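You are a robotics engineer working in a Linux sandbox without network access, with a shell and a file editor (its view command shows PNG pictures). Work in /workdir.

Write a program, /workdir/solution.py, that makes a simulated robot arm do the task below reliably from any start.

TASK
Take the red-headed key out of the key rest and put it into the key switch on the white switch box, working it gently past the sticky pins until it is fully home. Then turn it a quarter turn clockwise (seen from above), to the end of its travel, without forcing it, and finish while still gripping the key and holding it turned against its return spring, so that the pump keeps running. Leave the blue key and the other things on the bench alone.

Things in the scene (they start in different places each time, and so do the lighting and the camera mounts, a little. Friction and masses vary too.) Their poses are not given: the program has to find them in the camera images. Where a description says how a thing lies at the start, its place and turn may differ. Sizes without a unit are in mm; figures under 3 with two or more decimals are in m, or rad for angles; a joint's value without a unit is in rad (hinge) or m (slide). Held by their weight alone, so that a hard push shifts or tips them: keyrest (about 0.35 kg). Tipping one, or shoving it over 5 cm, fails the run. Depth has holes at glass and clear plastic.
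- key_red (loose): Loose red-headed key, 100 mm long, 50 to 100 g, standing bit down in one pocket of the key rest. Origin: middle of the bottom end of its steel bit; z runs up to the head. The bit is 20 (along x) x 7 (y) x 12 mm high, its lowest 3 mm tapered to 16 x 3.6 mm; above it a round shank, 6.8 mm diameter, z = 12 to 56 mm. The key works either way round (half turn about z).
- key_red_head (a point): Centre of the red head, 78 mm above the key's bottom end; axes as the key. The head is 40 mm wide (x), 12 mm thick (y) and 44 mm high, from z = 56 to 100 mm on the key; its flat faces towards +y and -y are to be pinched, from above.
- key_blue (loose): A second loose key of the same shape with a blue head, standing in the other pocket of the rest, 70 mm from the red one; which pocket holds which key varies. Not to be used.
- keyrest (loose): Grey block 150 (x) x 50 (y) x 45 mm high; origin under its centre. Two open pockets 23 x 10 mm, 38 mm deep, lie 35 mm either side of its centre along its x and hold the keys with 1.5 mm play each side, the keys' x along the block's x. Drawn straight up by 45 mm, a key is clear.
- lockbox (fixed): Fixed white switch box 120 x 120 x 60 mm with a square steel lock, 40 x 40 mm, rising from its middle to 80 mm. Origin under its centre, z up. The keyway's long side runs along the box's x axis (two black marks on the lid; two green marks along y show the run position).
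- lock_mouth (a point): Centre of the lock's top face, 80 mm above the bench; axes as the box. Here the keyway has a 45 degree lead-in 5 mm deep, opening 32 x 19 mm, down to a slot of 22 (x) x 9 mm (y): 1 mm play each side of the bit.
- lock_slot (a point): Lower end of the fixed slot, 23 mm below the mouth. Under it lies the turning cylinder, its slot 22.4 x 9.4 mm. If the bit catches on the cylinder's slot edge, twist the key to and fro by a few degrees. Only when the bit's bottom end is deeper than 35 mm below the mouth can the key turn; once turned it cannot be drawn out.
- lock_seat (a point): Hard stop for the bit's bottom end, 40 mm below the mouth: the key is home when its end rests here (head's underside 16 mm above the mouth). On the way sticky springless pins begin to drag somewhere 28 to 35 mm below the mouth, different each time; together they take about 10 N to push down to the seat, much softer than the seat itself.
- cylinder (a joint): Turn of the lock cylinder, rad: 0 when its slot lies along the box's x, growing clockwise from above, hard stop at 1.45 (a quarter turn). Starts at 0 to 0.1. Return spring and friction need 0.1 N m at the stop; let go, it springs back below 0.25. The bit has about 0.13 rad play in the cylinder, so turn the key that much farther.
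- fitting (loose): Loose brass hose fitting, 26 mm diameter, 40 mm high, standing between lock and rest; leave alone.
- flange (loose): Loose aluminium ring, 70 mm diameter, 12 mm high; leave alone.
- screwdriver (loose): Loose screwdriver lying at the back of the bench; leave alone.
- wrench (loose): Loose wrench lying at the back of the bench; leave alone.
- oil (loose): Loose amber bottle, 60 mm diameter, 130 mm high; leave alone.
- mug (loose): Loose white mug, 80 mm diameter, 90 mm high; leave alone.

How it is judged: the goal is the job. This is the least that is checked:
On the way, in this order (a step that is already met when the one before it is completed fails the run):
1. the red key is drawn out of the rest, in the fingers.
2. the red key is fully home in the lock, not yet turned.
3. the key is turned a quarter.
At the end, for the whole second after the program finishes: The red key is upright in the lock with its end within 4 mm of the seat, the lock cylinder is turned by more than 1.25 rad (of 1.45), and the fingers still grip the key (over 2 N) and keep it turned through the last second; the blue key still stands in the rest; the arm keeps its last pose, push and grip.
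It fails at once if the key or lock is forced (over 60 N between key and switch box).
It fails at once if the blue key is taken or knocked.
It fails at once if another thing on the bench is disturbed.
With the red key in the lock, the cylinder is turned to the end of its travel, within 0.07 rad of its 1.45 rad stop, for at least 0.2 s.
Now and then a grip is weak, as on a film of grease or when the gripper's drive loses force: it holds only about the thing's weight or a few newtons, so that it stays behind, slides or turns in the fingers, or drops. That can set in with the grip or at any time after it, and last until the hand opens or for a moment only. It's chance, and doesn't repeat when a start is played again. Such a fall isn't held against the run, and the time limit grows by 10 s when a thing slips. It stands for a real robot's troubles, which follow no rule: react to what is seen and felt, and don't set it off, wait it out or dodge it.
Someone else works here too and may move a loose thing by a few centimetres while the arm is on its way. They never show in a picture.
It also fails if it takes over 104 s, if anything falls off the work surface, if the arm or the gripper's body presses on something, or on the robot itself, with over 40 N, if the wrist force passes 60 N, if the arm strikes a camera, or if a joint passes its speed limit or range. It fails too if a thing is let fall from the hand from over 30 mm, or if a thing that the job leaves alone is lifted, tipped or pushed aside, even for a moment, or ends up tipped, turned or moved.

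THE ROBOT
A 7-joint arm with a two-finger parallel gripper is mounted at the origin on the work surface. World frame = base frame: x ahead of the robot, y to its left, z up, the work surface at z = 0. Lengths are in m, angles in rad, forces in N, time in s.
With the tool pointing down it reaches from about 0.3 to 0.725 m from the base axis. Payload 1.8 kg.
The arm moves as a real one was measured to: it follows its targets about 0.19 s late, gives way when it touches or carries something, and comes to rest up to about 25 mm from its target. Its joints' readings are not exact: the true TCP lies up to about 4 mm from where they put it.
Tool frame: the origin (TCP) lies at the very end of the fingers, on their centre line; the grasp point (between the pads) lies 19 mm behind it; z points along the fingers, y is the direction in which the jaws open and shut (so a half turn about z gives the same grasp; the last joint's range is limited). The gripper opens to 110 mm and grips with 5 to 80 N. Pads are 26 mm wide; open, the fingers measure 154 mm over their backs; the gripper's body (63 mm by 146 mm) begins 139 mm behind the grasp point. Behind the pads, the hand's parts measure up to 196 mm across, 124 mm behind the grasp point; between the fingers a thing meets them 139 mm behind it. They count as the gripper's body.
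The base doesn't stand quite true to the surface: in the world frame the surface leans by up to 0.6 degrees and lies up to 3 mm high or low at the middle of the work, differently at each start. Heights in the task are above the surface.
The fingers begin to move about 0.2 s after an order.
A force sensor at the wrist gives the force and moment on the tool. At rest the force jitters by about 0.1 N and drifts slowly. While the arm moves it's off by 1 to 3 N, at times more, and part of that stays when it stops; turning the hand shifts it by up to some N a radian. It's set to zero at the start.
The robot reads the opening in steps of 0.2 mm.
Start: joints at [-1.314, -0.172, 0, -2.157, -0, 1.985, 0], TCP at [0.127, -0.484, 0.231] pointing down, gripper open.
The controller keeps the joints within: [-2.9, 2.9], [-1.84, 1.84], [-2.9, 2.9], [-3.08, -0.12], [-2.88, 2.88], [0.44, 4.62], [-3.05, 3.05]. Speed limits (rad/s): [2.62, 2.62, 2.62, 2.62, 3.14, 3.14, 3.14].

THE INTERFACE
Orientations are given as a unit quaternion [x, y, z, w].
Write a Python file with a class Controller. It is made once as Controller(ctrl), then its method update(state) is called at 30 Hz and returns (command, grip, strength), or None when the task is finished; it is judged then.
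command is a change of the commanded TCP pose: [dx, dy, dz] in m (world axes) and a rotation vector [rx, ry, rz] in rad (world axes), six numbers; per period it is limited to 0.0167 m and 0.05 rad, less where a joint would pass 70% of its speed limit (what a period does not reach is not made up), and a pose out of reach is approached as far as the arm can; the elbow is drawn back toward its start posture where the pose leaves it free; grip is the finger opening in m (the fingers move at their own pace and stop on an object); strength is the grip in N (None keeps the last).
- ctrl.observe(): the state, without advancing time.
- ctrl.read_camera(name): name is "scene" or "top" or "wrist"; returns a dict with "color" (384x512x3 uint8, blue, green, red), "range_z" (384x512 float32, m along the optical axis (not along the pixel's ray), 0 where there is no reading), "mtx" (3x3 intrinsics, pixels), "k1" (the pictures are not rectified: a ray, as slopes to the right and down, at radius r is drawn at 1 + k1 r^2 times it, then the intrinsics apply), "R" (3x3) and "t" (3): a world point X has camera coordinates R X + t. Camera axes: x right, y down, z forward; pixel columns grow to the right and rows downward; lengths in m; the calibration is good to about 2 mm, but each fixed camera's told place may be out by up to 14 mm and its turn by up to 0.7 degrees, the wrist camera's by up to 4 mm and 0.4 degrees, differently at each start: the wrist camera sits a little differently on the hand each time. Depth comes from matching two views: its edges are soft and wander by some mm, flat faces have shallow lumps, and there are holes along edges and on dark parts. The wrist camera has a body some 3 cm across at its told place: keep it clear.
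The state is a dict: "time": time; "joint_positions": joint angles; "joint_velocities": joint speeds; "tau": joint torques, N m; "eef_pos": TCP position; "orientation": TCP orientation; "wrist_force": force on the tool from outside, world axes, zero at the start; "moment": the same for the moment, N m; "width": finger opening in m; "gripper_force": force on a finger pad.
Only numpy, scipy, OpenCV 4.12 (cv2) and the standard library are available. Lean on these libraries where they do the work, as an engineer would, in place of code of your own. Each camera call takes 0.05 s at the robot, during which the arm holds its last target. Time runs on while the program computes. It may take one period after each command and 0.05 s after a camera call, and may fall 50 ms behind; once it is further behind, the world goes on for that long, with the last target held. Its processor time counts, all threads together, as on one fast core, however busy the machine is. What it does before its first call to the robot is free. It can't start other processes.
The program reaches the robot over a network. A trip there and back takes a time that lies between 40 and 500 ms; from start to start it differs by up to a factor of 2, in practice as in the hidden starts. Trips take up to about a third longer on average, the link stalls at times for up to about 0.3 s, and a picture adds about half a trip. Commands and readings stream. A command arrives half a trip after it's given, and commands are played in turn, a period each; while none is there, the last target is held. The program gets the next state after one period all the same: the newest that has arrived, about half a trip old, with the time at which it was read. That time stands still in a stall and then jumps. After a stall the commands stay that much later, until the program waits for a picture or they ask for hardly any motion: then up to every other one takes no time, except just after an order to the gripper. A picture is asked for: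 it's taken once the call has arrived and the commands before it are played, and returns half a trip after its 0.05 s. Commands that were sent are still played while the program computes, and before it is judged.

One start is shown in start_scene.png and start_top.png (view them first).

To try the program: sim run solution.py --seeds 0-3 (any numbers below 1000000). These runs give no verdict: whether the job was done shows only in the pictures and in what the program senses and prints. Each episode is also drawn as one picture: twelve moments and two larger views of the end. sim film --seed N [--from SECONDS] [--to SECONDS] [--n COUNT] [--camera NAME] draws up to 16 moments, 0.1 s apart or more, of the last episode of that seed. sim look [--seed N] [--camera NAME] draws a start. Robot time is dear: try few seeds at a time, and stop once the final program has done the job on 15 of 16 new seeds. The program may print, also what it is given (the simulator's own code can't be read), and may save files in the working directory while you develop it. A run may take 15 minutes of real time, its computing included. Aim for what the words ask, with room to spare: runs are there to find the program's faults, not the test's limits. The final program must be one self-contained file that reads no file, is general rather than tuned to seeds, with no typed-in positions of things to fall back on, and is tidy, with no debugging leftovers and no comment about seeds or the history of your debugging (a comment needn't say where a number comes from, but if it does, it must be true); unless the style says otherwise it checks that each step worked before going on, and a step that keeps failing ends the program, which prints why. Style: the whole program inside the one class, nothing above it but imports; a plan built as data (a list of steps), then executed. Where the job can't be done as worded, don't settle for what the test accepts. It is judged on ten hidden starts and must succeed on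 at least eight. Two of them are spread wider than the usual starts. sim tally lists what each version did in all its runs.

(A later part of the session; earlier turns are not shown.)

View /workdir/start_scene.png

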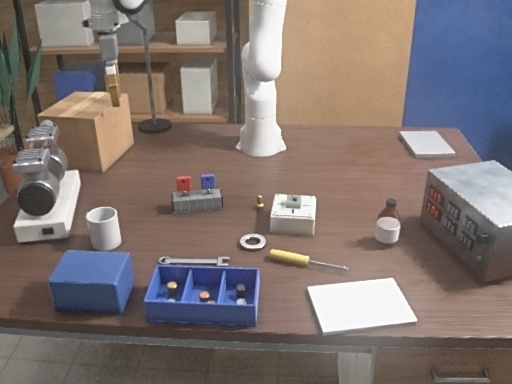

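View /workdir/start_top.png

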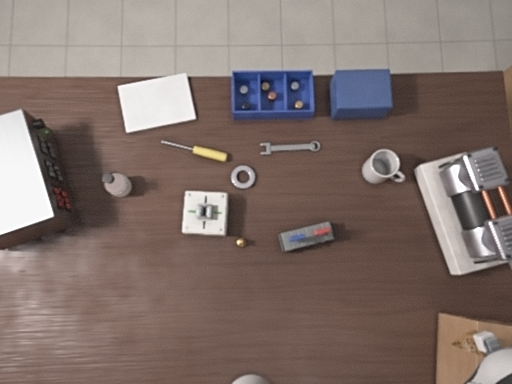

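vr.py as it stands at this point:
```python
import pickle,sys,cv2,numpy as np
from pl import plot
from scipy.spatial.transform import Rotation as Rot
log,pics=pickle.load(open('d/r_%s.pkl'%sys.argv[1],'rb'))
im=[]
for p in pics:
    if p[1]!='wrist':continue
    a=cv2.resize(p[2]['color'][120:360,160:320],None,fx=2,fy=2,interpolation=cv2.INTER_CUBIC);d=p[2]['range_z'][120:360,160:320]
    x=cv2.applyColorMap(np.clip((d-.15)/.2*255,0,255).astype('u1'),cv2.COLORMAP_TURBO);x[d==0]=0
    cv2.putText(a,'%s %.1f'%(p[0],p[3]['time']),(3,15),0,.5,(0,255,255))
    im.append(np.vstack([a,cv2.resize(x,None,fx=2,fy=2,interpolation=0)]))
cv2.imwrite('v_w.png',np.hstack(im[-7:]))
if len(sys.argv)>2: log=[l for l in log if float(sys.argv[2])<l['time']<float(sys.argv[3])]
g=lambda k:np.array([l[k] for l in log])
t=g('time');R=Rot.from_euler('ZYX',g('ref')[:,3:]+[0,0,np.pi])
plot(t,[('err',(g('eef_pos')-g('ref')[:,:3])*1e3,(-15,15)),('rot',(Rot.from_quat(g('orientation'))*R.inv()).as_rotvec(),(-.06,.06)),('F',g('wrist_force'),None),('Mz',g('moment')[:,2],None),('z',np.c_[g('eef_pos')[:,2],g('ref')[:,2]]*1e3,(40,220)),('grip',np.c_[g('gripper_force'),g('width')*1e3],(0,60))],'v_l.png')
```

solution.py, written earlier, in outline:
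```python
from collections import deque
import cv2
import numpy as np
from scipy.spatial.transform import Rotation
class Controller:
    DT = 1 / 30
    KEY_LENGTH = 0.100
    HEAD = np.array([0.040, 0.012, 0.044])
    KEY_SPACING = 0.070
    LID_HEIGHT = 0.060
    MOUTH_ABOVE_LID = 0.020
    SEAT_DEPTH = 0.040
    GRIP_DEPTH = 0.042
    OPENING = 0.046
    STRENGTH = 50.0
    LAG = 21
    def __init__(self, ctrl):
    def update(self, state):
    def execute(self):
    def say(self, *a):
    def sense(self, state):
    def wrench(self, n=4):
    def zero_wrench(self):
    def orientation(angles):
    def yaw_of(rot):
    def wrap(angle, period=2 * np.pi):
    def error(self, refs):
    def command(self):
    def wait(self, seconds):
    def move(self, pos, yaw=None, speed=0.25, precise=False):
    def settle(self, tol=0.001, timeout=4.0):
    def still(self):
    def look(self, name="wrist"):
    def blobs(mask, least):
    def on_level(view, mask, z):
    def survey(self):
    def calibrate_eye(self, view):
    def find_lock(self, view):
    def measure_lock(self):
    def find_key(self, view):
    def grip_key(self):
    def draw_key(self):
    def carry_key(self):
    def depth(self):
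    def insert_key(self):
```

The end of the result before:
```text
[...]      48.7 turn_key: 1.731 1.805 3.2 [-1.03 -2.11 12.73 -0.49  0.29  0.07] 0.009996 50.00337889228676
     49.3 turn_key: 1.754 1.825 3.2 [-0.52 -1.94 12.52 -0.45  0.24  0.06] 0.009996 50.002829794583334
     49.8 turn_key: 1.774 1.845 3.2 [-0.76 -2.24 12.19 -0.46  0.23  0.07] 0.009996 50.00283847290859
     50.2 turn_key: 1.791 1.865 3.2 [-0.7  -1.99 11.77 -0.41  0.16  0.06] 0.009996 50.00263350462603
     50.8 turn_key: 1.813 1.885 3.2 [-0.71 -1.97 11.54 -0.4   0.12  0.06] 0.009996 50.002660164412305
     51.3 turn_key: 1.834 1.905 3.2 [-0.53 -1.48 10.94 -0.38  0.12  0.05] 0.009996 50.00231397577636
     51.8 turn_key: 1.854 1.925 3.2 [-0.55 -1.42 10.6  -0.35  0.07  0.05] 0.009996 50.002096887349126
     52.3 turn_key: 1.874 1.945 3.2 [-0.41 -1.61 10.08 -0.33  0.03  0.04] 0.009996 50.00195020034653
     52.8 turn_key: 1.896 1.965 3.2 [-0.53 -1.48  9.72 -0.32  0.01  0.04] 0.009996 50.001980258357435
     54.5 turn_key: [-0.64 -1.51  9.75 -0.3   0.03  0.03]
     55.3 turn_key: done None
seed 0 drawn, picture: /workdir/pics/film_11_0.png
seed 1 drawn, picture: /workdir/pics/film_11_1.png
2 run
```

```bash
cd /workdir; python3 vr.py 14784
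```

View /workdir/v_w.png

View /workdir/v_l.png

View /workdir/pics/film_11_0.png

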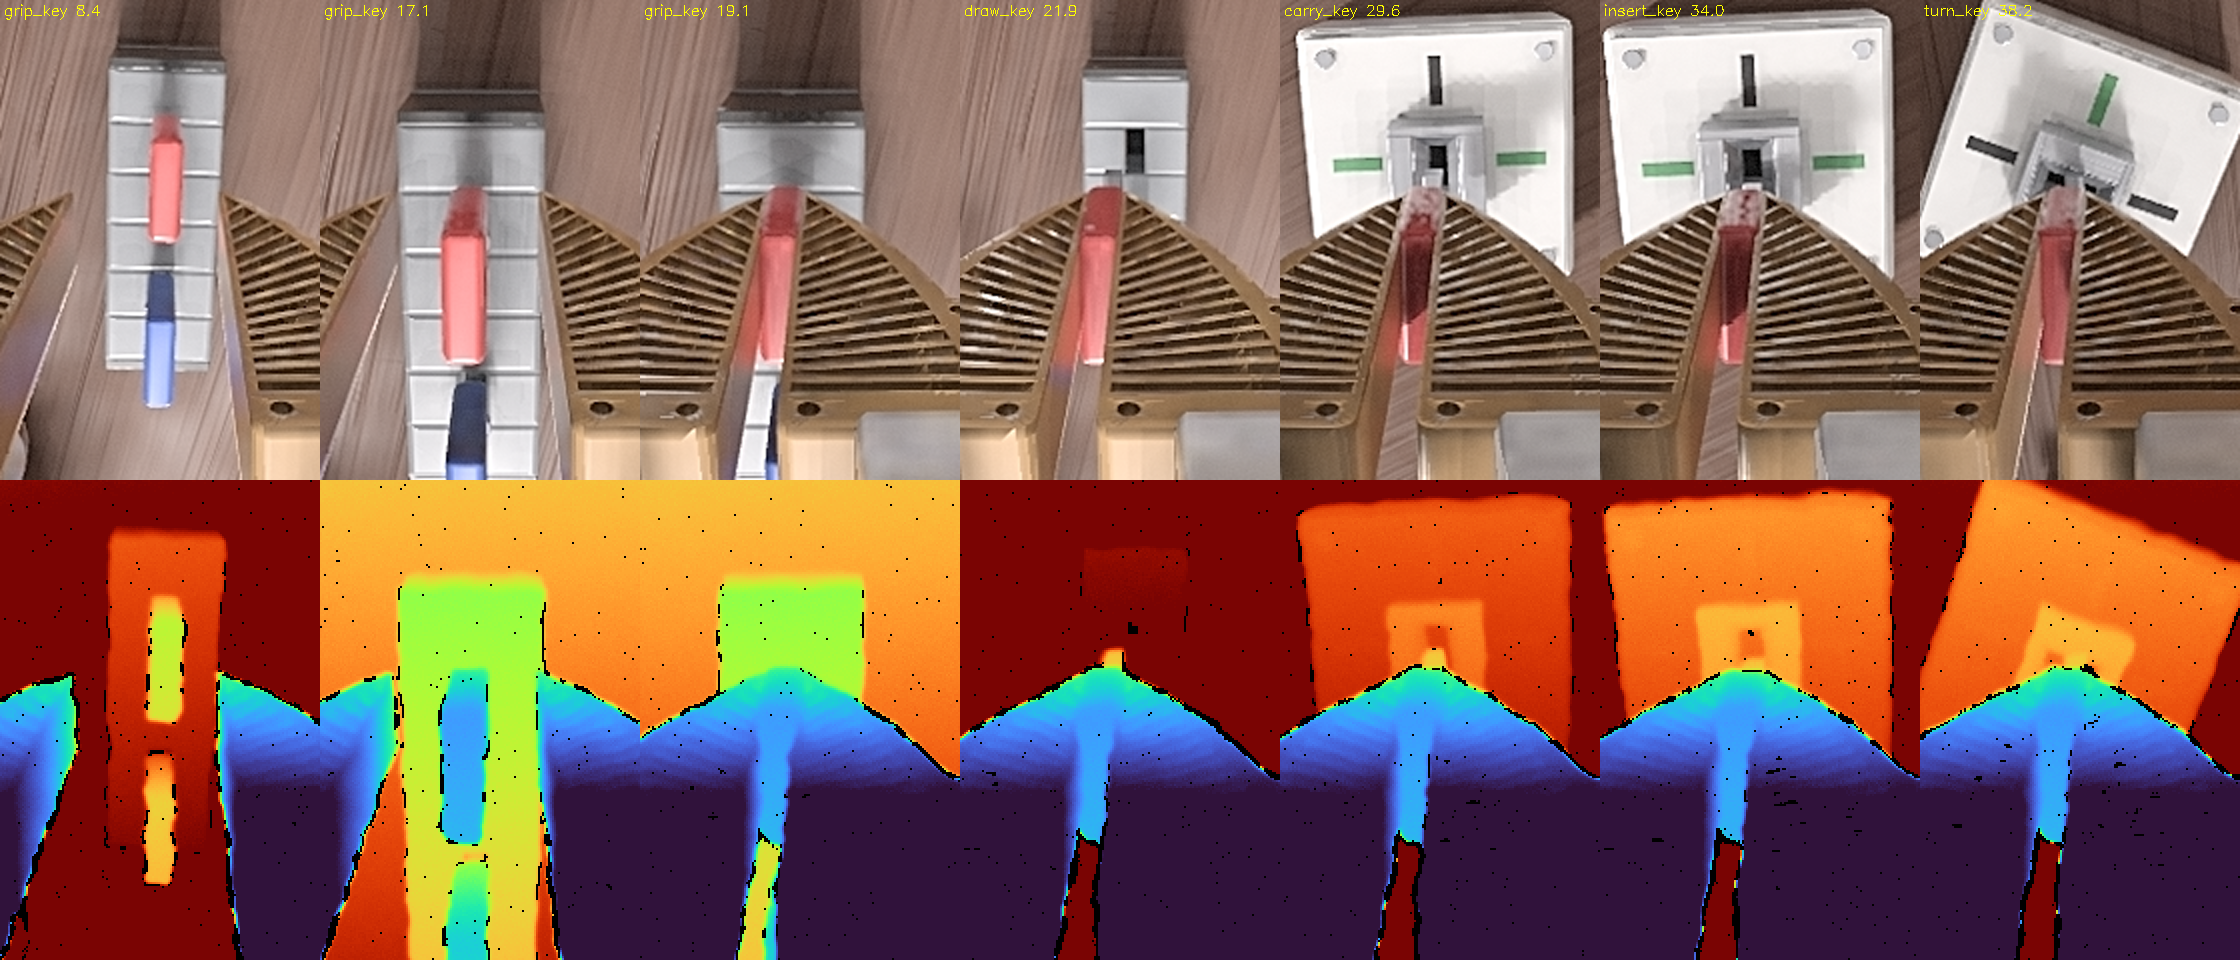

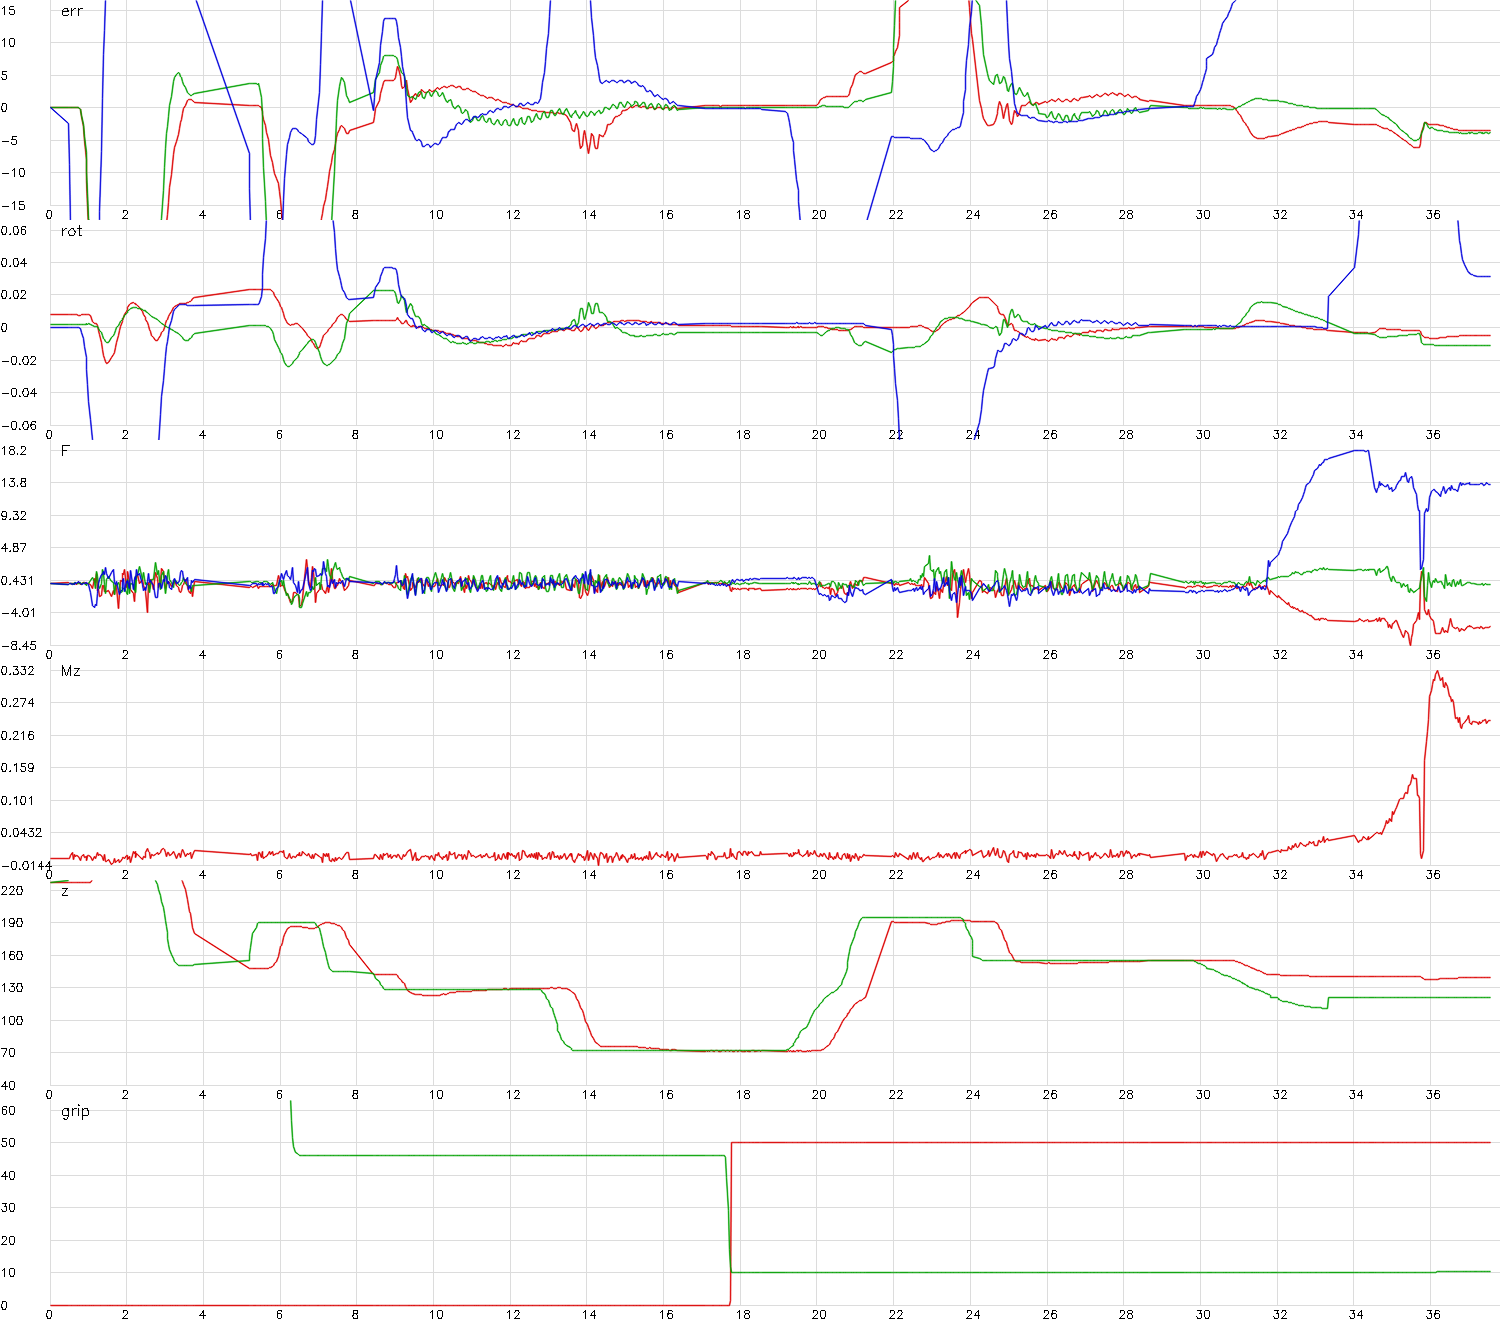

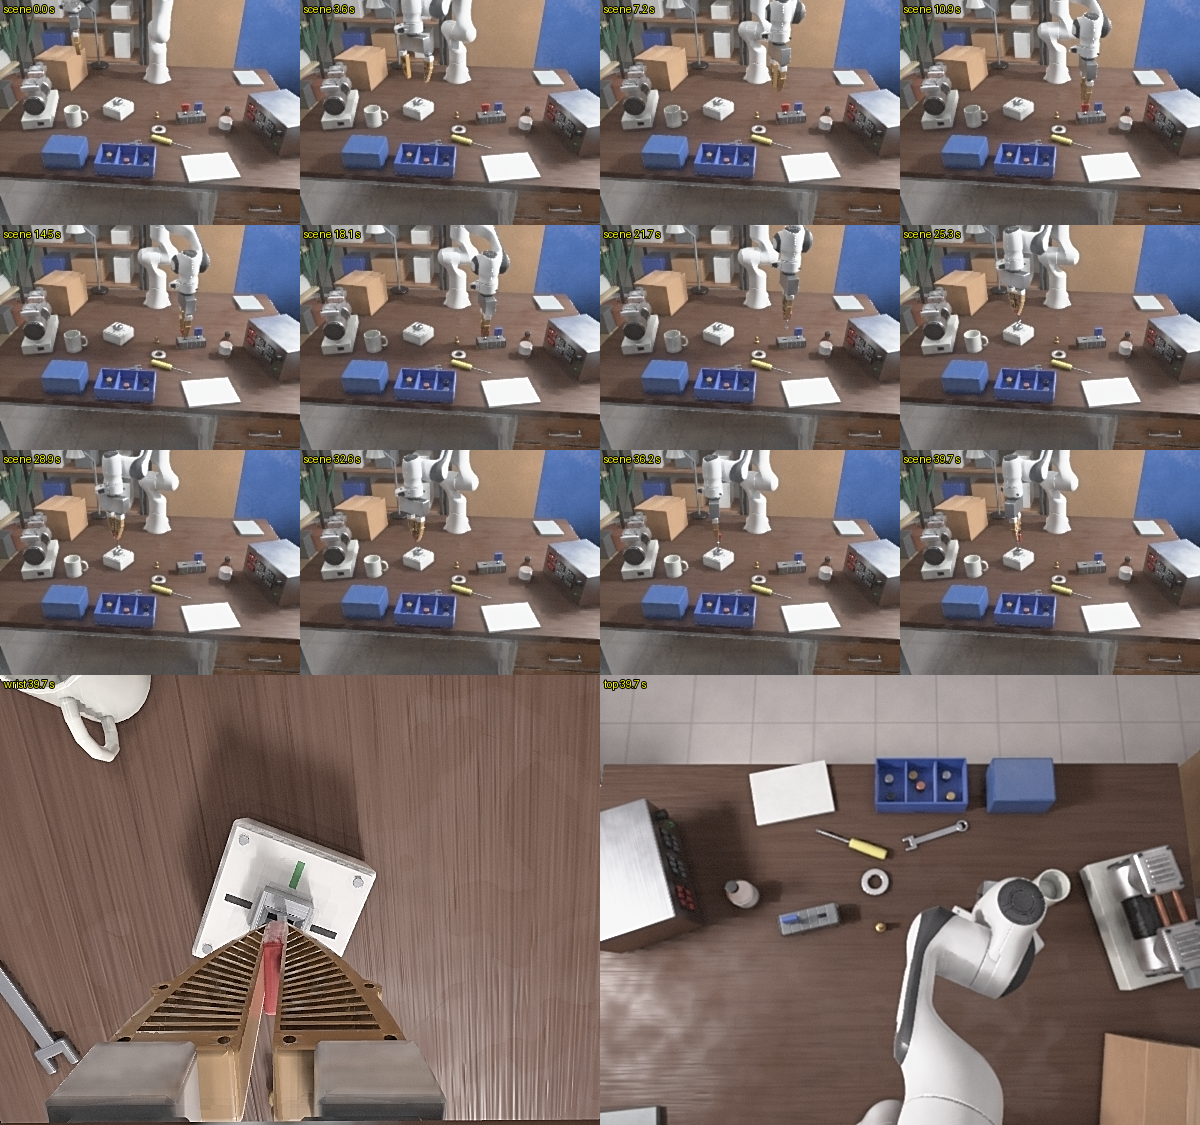

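```bash
cd /workdir; cat > off.py <<'E'
import pickle,sys,cv2,numpy as np
from scipy.spatial.transform import Rotation as Rot
from solution import Controller
class Fake:
    def read_camera(s,n): return s.p[2]
    def observe(s): return s.p[3]
def mk():
    f=Fake();c=Controller(f);c.step='';return c
def view(c,p):
    c.ctrl.p=p;c.eye_shift=p[4].copy();return c.look(p[1])
if __name__=='__main__':
  rows=[]
  for id in sys.argv[1:]:
    log,pics=pickle.load(open('d/r_%s.pkl'%id,'rb'));c=mk();ims=[]
    for p in pics[2:-1]:
        v=view(c,p);c.ref=np.r_[c.pos,c.yaw_of(c.rot),0,0]
        if p[0]=='measure_lock': c.mouth=c.pos.copy()
        if p[0] in('measure_lock','carry_key','insert_key'): c.find_lock(v); print(c.pos)
        P=(v['points']-c.pos)@c.rot.as_matrix()*1e3
        m=(abs(P[...,1])<2.5)&(abs(P[...,0])<60)
        im=np.full((750,300,3),255,'u1')
        X=lambda x,z:(int(150+x*4),int(300+z*4))
        for q,r in zip(P[m],v['red'][m]): cv2.circle(im,X(q[0],q[2]),1,(0,0,255) if r else (0,0,0),-1)
        cv2.rectangle(im,X(-20,-42),X(20,2),(0,200,0));cv2.rectangle(im,X(-10,46),X(10,58),(0,200,0))
        ims.append(im)
    rows.append(np.hstack(ims))
  cv2.imwrite('v_d.png',np.vstack(rows))
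E
python3 off.py 14784 26361
```

View /workdir/v_d.png

```text
  5.2 : lock (458.87335205078125, -189.54150390625) (92.89774322509766, 5.422695636749268) 0.06422471931758578 -0.49798808
[ 0.46660626 -0.18122329  0.14793259]
 29.6 : lock (459.39434814453125, -189.7366943359375) (93.25572967529297, 5.893589973449707) 0.06436104230838191 -0.49803042
[ 0.46038167 -0.19015147  0.15476074]
 34.0 : lock (459.5079345703125, -189.22445678710938) (93.28058624267578, 5.804401874542236) 0.06410081399508491 -0.49790415
[ 0.45745516 -0.19041098  0.14027527]
  7.3 : lock (487.1862487792969, 247.77911376953125) (4.686769485473633, 92.24848175048828) 0.06296561628326902 -2.7094088
[0.47109857 0.2704753  0.14704805]
 31.3 : lock (487.7388610839844, 248.3388671875) (5.5381879806518555, 92.95552825927734) 0.06292640938313634 -2.7091315
[0.48695743 0.24541815 0.15330151]
 36.3 : lock (487.4106750488281, 248.34664916992188) (5.5316691398620605, 93.27169799804688) 0.06255262485127933 -2.7081425
[0.48291989 0.24345903 0.13963371]
```

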